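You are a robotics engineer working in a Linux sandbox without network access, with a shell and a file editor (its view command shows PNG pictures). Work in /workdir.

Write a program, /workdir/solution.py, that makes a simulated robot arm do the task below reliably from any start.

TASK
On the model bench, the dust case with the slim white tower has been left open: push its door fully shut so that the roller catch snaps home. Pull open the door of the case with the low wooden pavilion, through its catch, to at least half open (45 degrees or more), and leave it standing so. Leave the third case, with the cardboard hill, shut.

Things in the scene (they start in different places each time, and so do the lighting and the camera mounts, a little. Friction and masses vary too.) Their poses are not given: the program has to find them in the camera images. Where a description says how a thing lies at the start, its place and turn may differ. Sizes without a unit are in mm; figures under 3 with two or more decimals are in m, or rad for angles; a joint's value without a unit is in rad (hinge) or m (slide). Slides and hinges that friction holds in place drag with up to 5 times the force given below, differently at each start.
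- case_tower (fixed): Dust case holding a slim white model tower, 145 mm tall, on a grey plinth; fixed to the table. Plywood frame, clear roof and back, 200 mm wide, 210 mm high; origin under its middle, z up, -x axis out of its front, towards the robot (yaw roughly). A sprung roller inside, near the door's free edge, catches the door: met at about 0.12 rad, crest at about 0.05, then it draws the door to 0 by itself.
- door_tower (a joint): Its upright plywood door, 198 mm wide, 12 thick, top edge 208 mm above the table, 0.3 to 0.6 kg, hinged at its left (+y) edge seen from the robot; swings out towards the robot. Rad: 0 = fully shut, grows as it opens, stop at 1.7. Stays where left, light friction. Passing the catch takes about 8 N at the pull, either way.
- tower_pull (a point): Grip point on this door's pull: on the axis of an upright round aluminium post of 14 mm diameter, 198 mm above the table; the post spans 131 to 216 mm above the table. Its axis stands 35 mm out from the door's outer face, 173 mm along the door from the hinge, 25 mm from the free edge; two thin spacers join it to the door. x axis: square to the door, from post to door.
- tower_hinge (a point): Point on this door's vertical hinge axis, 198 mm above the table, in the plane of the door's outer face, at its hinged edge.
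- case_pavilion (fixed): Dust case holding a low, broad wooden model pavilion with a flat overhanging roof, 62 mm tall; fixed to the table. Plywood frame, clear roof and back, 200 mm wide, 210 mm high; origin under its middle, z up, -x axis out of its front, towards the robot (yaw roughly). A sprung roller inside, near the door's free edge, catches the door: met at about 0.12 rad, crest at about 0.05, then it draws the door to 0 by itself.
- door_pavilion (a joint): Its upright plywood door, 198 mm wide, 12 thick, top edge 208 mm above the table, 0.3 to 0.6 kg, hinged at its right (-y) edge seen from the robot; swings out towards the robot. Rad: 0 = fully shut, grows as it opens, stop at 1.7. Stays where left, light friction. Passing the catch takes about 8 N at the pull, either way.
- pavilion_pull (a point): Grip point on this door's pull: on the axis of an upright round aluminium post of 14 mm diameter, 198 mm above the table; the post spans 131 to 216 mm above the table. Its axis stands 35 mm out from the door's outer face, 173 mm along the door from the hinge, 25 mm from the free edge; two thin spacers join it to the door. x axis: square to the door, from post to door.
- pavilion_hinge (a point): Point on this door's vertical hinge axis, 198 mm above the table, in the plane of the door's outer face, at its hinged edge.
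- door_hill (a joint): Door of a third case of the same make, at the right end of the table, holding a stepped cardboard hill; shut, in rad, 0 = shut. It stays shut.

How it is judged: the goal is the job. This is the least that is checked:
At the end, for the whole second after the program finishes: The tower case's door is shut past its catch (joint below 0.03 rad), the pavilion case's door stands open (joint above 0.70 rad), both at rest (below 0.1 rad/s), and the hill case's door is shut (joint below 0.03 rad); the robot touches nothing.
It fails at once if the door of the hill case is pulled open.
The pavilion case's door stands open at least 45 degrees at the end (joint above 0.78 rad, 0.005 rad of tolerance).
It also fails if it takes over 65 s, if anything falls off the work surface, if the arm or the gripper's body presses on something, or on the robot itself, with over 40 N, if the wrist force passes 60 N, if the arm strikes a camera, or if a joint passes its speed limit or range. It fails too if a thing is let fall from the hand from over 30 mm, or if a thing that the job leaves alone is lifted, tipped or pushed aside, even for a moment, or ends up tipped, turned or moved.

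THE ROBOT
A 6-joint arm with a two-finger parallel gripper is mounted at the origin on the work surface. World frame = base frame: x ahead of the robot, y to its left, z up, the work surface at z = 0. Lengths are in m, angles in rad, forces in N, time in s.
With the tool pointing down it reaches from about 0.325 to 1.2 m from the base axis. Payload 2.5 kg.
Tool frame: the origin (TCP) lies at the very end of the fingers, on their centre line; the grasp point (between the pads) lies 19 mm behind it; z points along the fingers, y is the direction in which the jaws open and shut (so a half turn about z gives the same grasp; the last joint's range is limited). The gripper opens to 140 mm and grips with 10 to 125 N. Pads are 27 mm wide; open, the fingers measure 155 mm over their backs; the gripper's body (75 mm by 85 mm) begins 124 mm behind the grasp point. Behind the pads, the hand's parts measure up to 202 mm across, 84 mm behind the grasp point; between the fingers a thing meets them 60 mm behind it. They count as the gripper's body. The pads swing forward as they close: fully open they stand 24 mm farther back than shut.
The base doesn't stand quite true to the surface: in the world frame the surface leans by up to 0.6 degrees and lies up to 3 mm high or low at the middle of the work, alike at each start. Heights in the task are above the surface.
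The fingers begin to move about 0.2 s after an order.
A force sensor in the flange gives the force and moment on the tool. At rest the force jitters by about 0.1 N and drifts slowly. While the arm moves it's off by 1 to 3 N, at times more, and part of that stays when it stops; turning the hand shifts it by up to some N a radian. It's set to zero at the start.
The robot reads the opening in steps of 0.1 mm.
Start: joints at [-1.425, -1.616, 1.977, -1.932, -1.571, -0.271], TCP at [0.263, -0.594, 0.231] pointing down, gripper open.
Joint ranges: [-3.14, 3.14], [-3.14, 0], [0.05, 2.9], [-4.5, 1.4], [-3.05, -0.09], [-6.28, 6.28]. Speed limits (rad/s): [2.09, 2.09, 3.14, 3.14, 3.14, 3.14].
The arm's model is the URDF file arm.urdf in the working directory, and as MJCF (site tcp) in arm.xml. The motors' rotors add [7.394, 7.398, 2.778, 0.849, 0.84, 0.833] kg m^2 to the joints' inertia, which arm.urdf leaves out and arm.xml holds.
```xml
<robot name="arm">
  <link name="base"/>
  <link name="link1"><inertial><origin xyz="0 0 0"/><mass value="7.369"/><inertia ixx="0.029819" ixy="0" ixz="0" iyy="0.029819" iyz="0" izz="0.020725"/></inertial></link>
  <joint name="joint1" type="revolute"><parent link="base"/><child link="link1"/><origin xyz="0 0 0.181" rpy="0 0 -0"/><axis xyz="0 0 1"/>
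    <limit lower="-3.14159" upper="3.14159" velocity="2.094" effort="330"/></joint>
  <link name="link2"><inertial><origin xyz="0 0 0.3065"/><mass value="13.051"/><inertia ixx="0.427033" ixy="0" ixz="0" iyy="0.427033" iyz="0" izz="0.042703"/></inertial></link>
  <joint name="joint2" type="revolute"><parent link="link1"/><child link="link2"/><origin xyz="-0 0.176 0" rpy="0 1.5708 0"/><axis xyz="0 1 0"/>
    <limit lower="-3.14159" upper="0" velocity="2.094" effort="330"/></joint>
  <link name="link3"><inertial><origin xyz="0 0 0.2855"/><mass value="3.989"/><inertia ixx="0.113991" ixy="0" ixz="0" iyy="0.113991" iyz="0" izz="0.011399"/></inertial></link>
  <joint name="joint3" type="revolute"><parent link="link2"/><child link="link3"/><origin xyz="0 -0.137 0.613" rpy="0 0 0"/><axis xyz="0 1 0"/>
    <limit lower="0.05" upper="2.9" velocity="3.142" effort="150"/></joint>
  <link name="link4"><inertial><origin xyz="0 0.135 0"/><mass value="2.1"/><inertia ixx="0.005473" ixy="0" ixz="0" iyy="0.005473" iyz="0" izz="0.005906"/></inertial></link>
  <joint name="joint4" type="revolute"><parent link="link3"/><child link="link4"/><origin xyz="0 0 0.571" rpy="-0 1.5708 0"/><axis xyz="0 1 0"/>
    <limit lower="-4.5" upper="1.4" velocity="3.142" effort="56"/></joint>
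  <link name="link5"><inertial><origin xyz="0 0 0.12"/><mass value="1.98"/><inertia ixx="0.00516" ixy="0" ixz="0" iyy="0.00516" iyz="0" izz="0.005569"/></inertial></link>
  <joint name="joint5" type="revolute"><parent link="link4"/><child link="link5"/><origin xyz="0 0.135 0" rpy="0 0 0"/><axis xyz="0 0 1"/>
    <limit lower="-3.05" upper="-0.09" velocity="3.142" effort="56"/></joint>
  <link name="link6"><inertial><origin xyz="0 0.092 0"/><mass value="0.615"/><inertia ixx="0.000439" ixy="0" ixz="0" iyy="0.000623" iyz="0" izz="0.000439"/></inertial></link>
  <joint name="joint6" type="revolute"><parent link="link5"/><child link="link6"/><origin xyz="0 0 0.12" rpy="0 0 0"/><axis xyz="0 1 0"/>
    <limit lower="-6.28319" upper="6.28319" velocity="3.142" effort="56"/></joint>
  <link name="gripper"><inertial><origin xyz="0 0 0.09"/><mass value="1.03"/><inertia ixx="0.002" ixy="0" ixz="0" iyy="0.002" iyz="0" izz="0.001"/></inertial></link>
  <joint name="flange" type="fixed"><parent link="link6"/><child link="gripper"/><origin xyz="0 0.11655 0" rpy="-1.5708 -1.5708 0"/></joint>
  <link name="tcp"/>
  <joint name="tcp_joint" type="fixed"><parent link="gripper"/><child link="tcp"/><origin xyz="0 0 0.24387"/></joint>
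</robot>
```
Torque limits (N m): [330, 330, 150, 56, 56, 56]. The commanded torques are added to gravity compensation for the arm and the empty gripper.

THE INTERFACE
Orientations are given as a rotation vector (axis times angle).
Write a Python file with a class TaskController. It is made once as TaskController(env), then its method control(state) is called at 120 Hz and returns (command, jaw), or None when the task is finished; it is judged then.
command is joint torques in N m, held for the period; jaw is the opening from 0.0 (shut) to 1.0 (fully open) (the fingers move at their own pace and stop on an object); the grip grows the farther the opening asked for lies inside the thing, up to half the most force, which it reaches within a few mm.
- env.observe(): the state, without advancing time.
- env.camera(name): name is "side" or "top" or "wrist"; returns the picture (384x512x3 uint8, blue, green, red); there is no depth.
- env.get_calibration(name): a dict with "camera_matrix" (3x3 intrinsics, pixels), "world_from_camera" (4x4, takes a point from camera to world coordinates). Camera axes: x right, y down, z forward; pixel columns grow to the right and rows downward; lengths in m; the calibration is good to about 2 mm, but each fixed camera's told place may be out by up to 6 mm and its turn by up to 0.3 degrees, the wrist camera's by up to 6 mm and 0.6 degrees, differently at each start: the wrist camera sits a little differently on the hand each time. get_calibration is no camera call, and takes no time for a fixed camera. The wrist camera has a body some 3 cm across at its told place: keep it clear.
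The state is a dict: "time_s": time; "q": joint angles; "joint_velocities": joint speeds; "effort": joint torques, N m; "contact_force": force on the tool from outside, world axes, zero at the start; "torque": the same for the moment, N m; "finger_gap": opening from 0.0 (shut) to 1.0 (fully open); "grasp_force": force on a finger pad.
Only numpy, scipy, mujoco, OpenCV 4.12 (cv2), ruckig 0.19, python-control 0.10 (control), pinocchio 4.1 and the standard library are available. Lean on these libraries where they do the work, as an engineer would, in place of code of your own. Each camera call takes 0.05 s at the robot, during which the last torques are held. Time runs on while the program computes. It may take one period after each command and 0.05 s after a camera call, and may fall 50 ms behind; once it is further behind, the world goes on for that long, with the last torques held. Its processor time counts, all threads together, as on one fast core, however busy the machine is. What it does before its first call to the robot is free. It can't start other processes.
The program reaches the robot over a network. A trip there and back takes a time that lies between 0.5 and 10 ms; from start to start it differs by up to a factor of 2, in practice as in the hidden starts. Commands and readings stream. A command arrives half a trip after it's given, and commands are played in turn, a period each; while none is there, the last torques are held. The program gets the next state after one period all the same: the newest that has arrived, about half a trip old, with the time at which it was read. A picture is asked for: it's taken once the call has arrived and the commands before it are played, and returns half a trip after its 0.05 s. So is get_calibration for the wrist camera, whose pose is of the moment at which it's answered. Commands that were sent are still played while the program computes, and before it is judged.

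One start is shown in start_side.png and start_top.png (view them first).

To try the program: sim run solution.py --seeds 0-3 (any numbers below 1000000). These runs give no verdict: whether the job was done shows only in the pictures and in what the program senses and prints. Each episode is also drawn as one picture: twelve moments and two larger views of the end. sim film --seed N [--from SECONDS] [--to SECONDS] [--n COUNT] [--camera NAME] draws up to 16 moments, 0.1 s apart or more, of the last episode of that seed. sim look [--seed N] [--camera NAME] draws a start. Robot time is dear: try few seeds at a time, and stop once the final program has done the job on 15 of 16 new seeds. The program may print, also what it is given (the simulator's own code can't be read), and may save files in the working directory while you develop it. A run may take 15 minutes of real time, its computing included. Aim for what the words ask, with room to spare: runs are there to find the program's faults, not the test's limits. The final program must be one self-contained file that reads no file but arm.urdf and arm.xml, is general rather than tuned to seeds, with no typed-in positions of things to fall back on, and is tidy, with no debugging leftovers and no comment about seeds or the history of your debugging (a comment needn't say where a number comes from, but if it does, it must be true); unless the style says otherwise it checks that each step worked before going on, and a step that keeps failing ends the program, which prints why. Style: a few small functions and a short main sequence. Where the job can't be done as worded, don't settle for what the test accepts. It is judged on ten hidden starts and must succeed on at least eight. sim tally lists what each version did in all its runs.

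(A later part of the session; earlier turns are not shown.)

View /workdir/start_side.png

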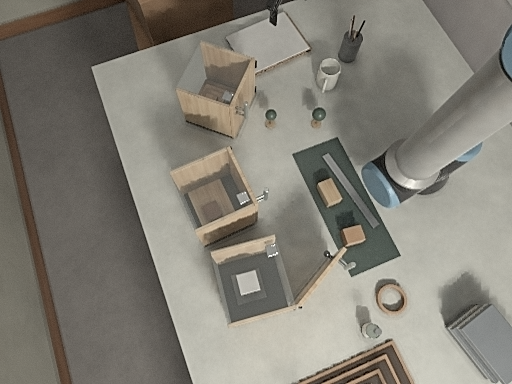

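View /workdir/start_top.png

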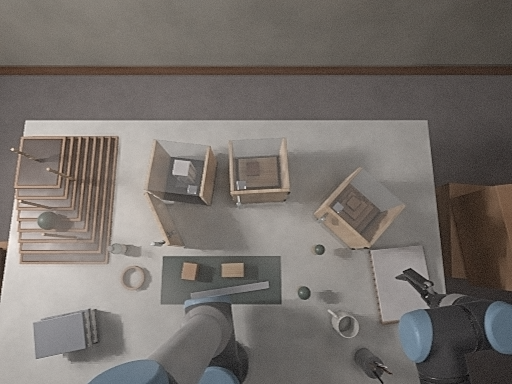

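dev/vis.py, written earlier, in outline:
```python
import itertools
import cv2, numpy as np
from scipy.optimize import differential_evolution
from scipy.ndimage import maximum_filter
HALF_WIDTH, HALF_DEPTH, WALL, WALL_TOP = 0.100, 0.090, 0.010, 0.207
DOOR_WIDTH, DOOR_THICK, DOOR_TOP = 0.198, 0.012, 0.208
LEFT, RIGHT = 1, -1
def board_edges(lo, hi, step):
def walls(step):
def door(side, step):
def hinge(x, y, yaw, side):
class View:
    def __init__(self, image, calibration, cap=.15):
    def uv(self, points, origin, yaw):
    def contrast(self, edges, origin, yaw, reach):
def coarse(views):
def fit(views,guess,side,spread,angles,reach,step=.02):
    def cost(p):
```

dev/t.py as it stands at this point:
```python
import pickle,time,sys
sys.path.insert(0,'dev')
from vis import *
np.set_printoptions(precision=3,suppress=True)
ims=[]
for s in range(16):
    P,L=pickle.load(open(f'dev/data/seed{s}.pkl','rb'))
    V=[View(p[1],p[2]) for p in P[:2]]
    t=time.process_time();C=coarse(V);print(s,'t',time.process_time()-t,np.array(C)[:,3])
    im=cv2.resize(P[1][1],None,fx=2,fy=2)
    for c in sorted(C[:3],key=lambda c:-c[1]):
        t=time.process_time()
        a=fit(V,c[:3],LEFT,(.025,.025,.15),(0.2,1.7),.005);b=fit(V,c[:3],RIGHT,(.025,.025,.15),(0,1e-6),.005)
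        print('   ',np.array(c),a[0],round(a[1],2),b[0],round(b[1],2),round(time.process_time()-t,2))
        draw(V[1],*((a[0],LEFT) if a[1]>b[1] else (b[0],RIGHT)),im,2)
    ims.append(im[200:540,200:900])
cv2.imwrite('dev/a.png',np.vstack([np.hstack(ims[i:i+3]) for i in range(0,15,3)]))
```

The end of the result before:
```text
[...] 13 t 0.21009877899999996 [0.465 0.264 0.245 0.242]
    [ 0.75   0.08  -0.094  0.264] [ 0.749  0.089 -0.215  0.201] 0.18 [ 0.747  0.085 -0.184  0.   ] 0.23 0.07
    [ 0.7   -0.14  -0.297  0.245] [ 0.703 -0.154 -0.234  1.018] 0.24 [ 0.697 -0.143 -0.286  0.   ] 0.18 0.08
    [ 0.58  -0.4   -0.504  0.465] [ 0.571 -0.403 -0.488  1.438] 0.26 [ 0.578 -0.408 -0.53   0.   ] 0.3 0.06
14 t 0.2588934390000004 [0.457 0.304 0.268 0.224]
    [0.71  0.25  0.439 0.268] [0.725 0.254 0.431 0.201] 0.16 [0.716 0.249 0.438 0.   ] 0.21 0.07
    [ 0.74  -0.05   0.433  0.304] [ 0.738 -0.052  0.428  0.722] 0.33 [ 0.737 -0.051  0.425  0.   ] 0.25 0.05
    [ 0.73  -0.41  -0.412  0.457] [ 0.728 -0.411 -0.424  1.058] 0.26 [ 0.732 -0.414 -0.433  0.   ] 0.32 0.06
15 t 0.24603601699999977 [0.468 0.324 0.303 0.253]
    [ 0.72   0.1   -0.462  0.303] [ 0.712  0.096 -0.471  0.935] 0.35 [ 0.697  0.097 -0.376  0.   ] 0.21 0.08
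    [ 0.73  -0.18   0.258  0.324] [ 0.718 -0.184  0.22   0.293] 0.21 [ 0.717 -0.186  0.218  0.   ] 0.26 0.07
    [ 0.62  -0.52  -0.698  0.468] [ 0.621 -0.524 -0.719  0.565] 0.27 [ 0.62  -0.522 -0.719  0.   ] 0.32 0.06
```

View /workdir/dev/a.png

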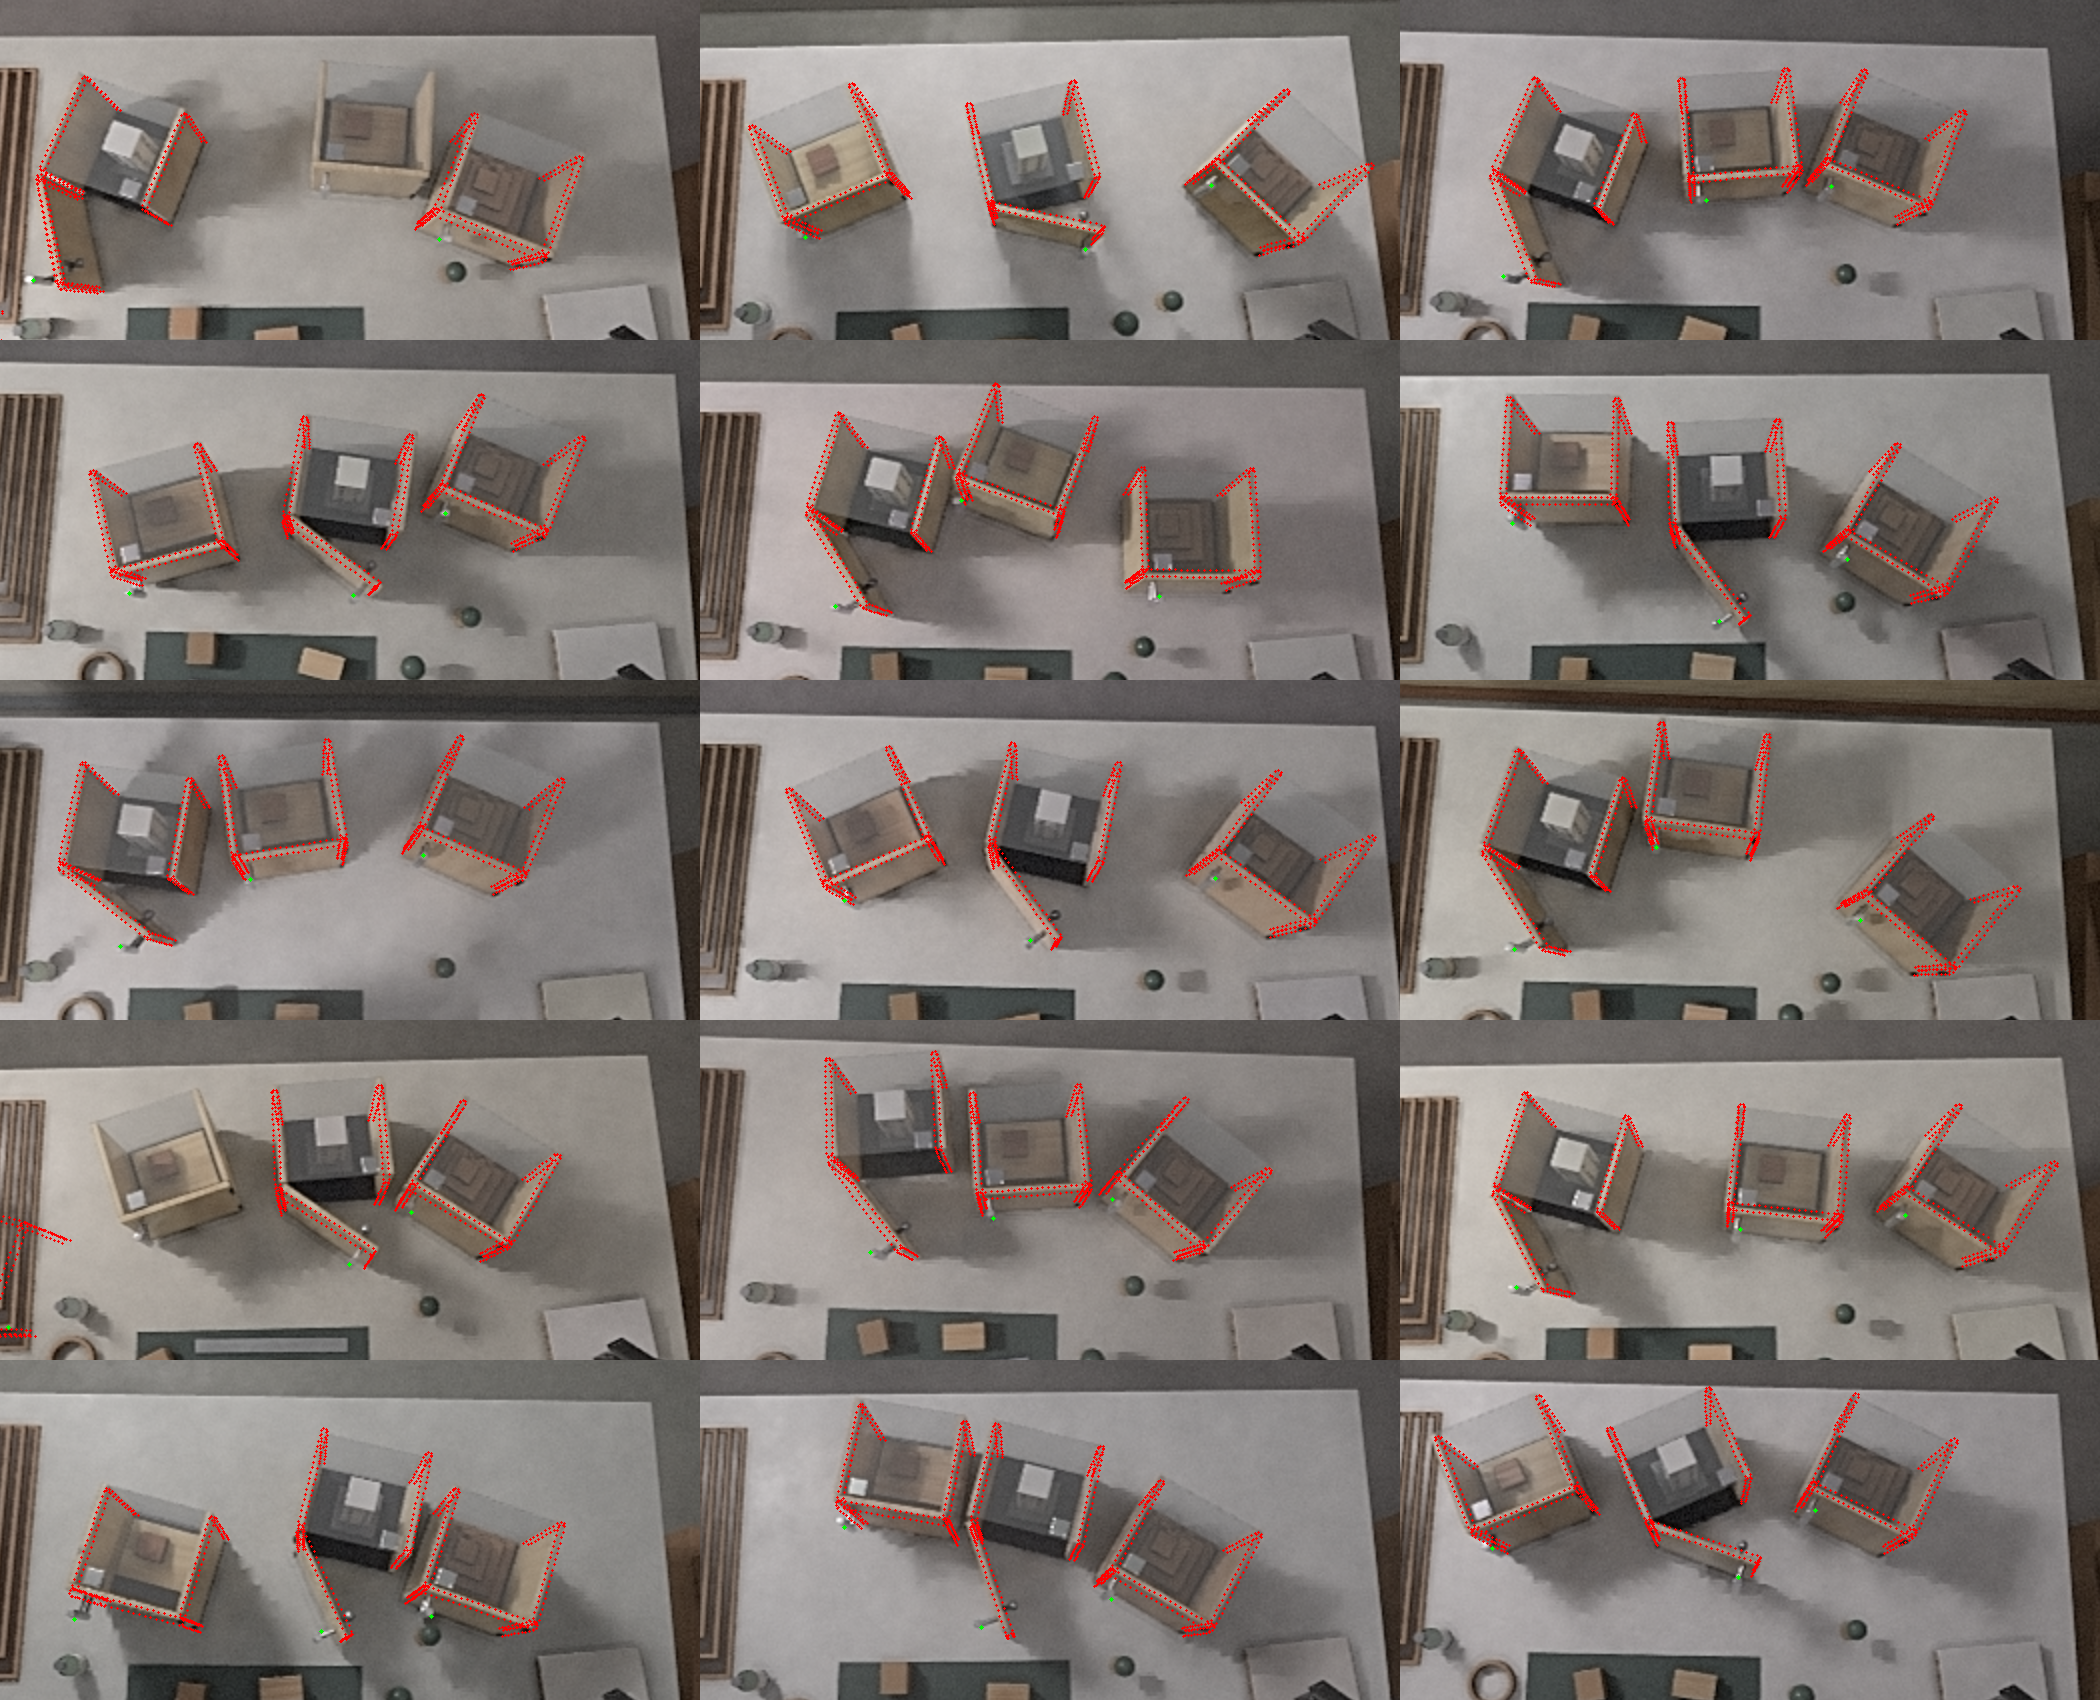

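```bash
cd /workdir; cat > dev/t.py <<'E'
import pickle,time,sys
sys.path.insert(0,'dev')
from vis import *
np.set_printoptions(precision=4,suppress=True)
ims=[]
for s,i,g,side in [(1,6,(.663,.232,.4),-1),(1,4,(.672,-.142,.2),1),(4,5,(.74,-.13,-.34),-1),(6,5,(.72,-.066,.17),-1),(10,5,(.70,-.15,.05),-1),(0,6,(.674,.22,-.37),1)]:
    P,L=pickle.load(open(f'dev/data/seed{s}.pkl','rb'))
    v=View(P[i][1],P[i][2],.25)
    p,sc=fit([v],g,side,(.025,.025,.15),(0.2,1.7) if side>0 else (-.1,.1),.003,.01);print(s,p,sc)
    # rectified in the case frame, 0.5 mm per px
    c,n=np.cos(p[2]),np.sin(p[2]);res=.0005
    A=np.array([[c,-n,0,p[0]],[n,c,0,p[1]],[0,0,1,0],[0,0,0,1]])@np.array([[0,-res,.12],[-res,0,.15],[0,0,.208],[0,0,1]])
    im=cv2.warpPerspective(v.image,v.projection@A,(600,640),flags=cv2.INTER_CUBIC|cv2.WARP_INVERSE_MAP)
    f=lambda x,y:(round((.15-y)/res),round((.12-x)/res))
    for x in (.09,-.09,-.103):
        for y in (.1,.09,-.09,-.1): cv2.drawMarker(im,f(x,y),(0,0,255),cv2.MARKER_CROSS,8)
    if side<0: cv2.circle(im,f(-.138,.074),14,(0,255,0))
    ims.append(im)
cv2.imwrite('dev/a.png',np.vstack([np.hstack(ims[i:i+3]) for i in range(0,6,3)]))
rows=[]
for s in (0,6,7,9):
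    P,L=pickle.load(open(f'dev/data/seed{s}.pkl','rb'))
    r=[]
    for p in P[:2]:
        f=cv2.GaussianBlur(p[1].astype(np.float32),(0,0),.8);g=f.reshape(-1,3);L=g.mean(1)
        f/=np.median(g[(L>np.median(L))&(np.ptp(g,axis=1)<.2*L)],0);b,g,rr=cv2.split(f)
        r+=[np.clip((g-b)/(g+.1)*1000,0,255),np.clip(((g-b)-(rr-g)*.7)/(g+.1)*2000,0,255)]
    rows.append(np.hstack(r))
cv2.imwrite('dev/b.png',np.vstack(rows).astype(np.uint8))
E
OMP_NUM_THREADS=1 python3 dev/t.py
```

View /workdir/dev/a.png

View /workdir/dev/b.png

```text
1 [0.665  0.2349 0.3953 0.0036] 0.31351299512953984
1 [ 0.6731 -0.1437  0.2195  0.464 ] 0.41947388132929286
4 [ 0.7345 -0.1169 -0.3316 -0.0722] 0.30553299161146313
6 [ 0.7199 -0.0658  0.1518  0.0013] 0.32586316181639746
10 [ 0.6978 -0.1352  0.0761 -0.017 ] 0.247272218976702
0 [ 0.6691  0.2225 -0.3367  0.959 ] 0.3295653963845873
```

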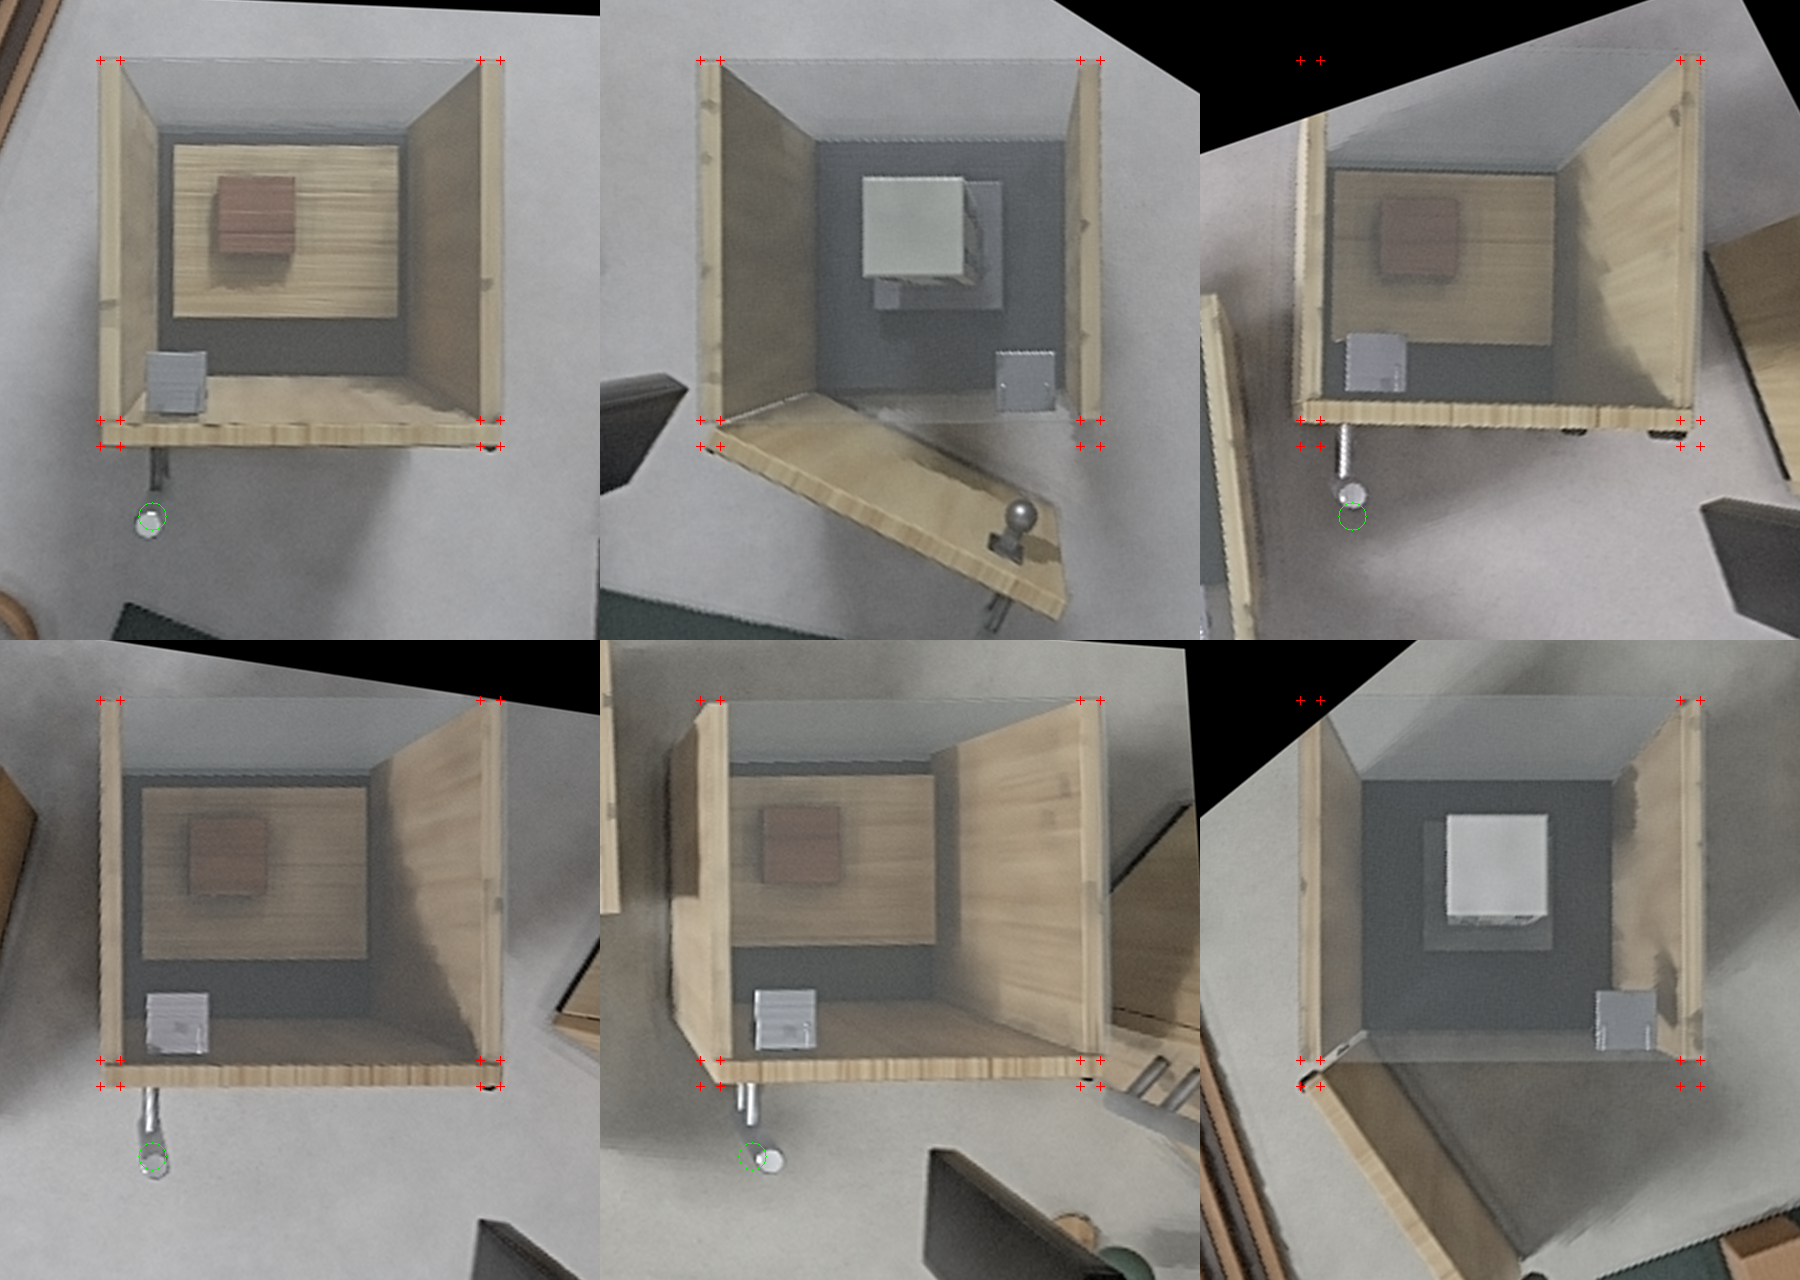

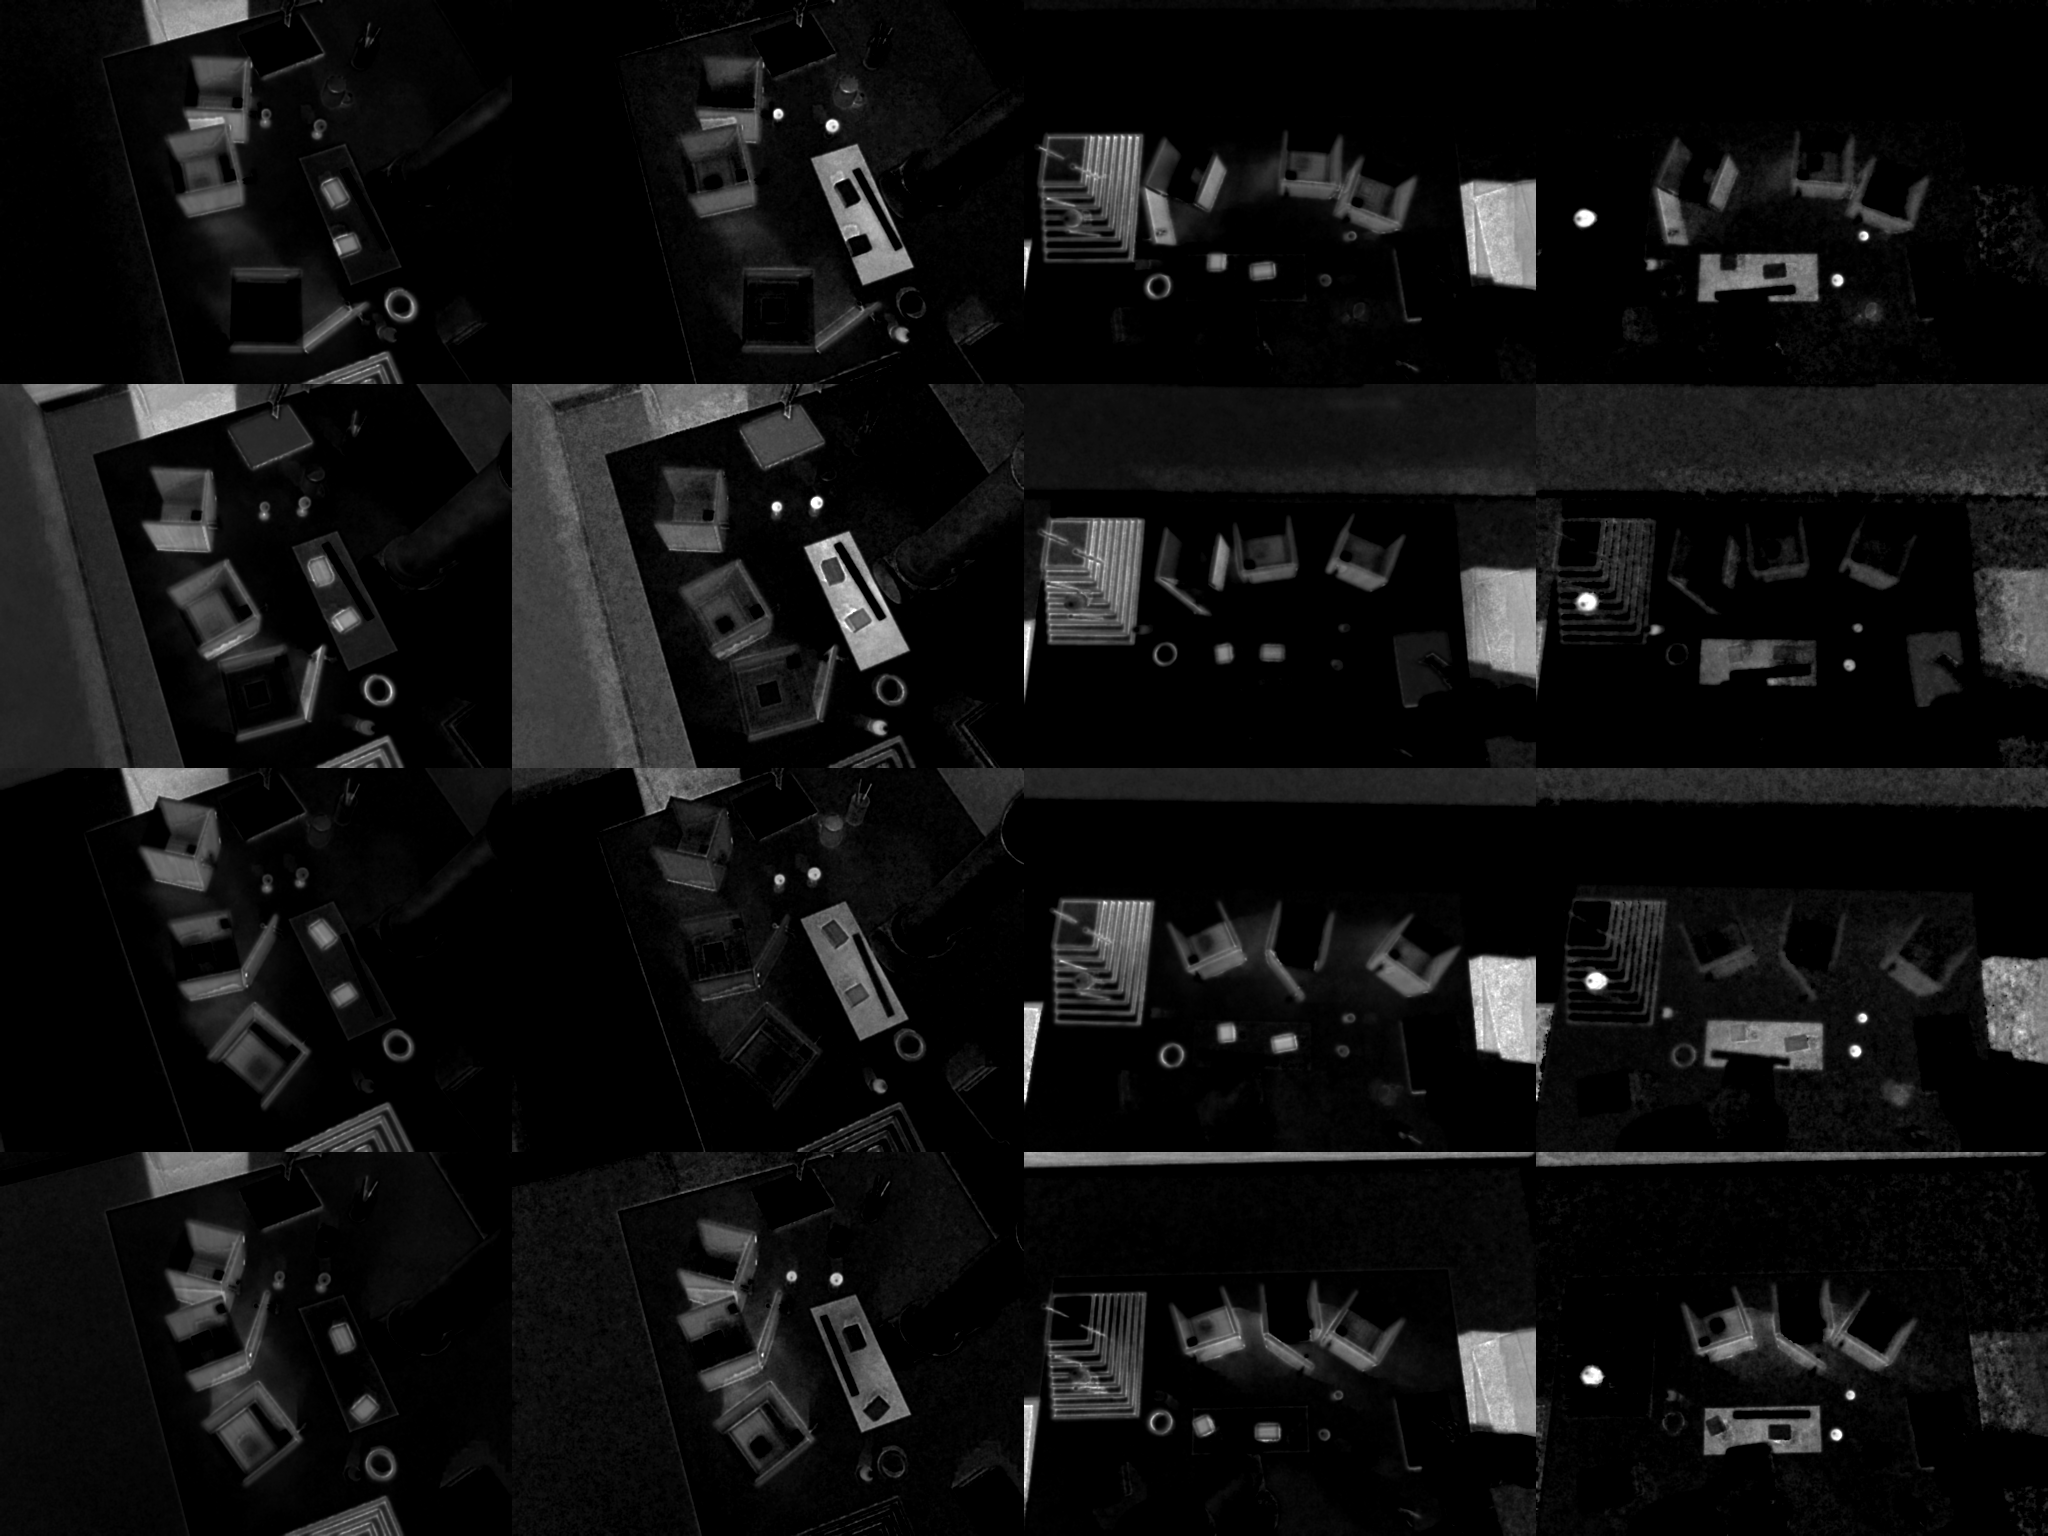

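```bash
cd /workdir; cat > dev/t.py <<'E'
import pickle,time,sys
sys.path.insert(0,'dev')
from vis import *
np.set_printoptions(precision=2,suppress=True,linewidth=200)
truth={0:[(.674,.22),(.73,-.23),(.597,-.453)],1:[(.663,.232),(.672,-.142),(.621,-.597)],2:[(.672,.142),(.715,-.163),(.697,-.443)],3:[(.607,.18),(.669,-.157),(.7,-.444)],4:[(.69,.142),(.74,-.13),(.609,-.425)],5:[(.729,.147),(.683,-.14),(.6,-.478)],6:[(.676,.202),(.721,-.066),(.714,-.433)],7:[(.677,.177),(.706,-.17),(.64,-.58)],8:[(.682,.149),(.753,-.115),(.563,-.522)],9:[(.68,.14),(.728,-.147),(.658,-.42)],10:[(.753,.111),(.697,-.145),(.645,-.441)],11:[(.692,.168),(.673,-.237),(.639,-.569)],12:[(.579,.171),(.694,-.208),(.579,-.429)],13:[(.747,.085),(.703,-.154),(.578,-.408)],14:[(.716,.249),(.738,-.052),(.732,-.414)],15:[(.712,.096),(.717,-.186),(.62,-.522)]}
xs,ys,turns=np.arange(.4,.95,.01),np.arange(-.75,.55,.01),np.arange(-.7,.71,.1)
grid=(xs[:,None]+1j*ys).ravel(); W=walls(.04)
face=np.array([(x,y,z) for x in (-.07,-.025,.025,.075) for y in (-.095,.095) for z in (.04,.12,.2)])
back=np.array([(.085,y,.205) for y in np.linspace(-.05,.05,5)])
def samp(v,P,t): return cv2.remap(v.wood,*v.uv(P,grid,np.angle(grid)+t),cv2.INTER_LINEAR).mean(1)
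out={}
for s in range(16):
    P,L=pickle.load(open(f'dev/data/seed{s}.pkl','rb'))
    V=[View(p[1],p[2]) for p in P[:2]]
    F=np.array([[[v.contrast(W,grid,np.angle(grid)+t,.006),samp(v,face,t),samp(v,back,t)] for t in turns] for v in V]).astype(np.float32)
    out[s]=F
pickle.dump((out,truth,grid,(len(turns),len(xs),len(ys))),open('dev/F.pkl','wb'))
E
python3 dev/t.py; cat > dev/t2.py <<'E'
import pickle,numpy as np
from scipy.ndimage import maximum_filter
np.set_printoptions(precision=2,suppress=True,linewidth=200)
out,truth,grid,sh=pickle.load(open('dev/F.pkl','rb'))
for name,f in {'c':lambda c,a,b:c,'c+.3(a-b)':lambda c,a,b:c+.3*(a-b),'c+.6(a-b)':lambda c,a,b:c+.6*(a-b),'c+(a-b)':lambda c,a,b:c+(a-b),'c*(a-b)':lambda c,a,b:np.maximum(c,0)*np.maximum(a-b,0),'c*a':lambda c,a,b:np.maximum(c,0)*a}.items():
  for comb in ('sum','geo'):
    res=[];err=[]
    for s,F in out.items():
        S=[np.maximum(maximum_filter(f(*Fv.transpose(1,0,2)).reshape(sh),(1,2,2)),0).reshape(sh[0],-1) for Fv in F]
        S=(S[0]+S[1] if comb=='sum' else np.sqrt(S[0]*S[1])).max(0)
        sc=[];e=[]
        for k in range(4):
            i=S.argmax();sc.append(S[i]);e.append(min(abs(grid[i]-complex(*t)) for t in truth[s]));S[abs(grid-grid[i])<.2]=-1
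        res.append(sc[2]/sc[3] if max(e[:3])<.05 else 0);err.append(max(e[:3]))
    print(name.ljust(10),comb,np.array(res),round(max(err),3))
E
python3 dev/t2.py
```

```text
c          sum [0.   2.01 1.14 1.05 1.22 1.52 1.   1.24 1.1  0.   1.04 1.02 1.3  1.02 1.2  1.25] 0.381
c          geo [0.   2.02 1.14 1.08 1.26 1.55 1.01 1.25 0.   0.   1.08 1.01 1.36 0.   1.24 1.24] 0.381
c+.3(a-b)  sum [1.4  2.   1.26 1.38 1.52 1.59 1.3  1.38 1.19 1.19 1.3  1.14 1.33 1.21 1.45 1.24] 0.028
c+.3(a-b)  geo [1.42 2.   1.29 1.51 1.5  1.66 1.32 1.39 0.   1.16 1.33 1.08 1.34 1.21 1.46 1.23] 0.104
c+.6(a-b)  sum [1.51 1.97 1.31 1.62 1.56 1.56 1.36 1.31 1.23 1.34 0.   1.17 1.26 1.27 1.51 1.21] 0.133
c+.6(a-b)  geo [1.58 2.   1.36 1.83 1.51 1.67 1.34 1.32 0.   1.32 0.   1.14 1.26 1.27 1.53 1.21] 0.133
c+(a-b)    sum [1.58 1.76 1.35 1.68 1.57 1.54 1.37 1.27 1.27 1.47 0.   1.14 1.21 1.32 1.54 1.2 ] 0.133
c+(a-b)    geo [1.64 1.76 1.41 1.96 1.53 1.67 1.35 1.27 0.   1.45 0.   1.11 1.2  1.32 1.57 1.2 ] 0.133
c*(a-b)    sum [1.8  3.58 1.59 1.88 2.19 2.22 1.87 1.8  1.72 1.77 1.85 1.49 1.72 1.63 2.16 1.51] 0.028
c*(a-b)    geo [2.55 3.91 1.82 3.45 2.34 2.83 1.8  1.84 0.   1.7  2.11 1.29 1.74 1.55 2.29 1.49] 0.104
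c*a        sum [0.   1.87 1.63 1.47 1.41 1.46 1.19 1.16 1.16 1.06 0.   0.   1.45 1.16 0.   1.28] 0.373
c*a        geo [0.   2.14 1.96 1.56 1.99 2.08 1.11 1.2  0.   1.15 0.   0.   1.53 1.49 1.72 1.38] 0.261
```

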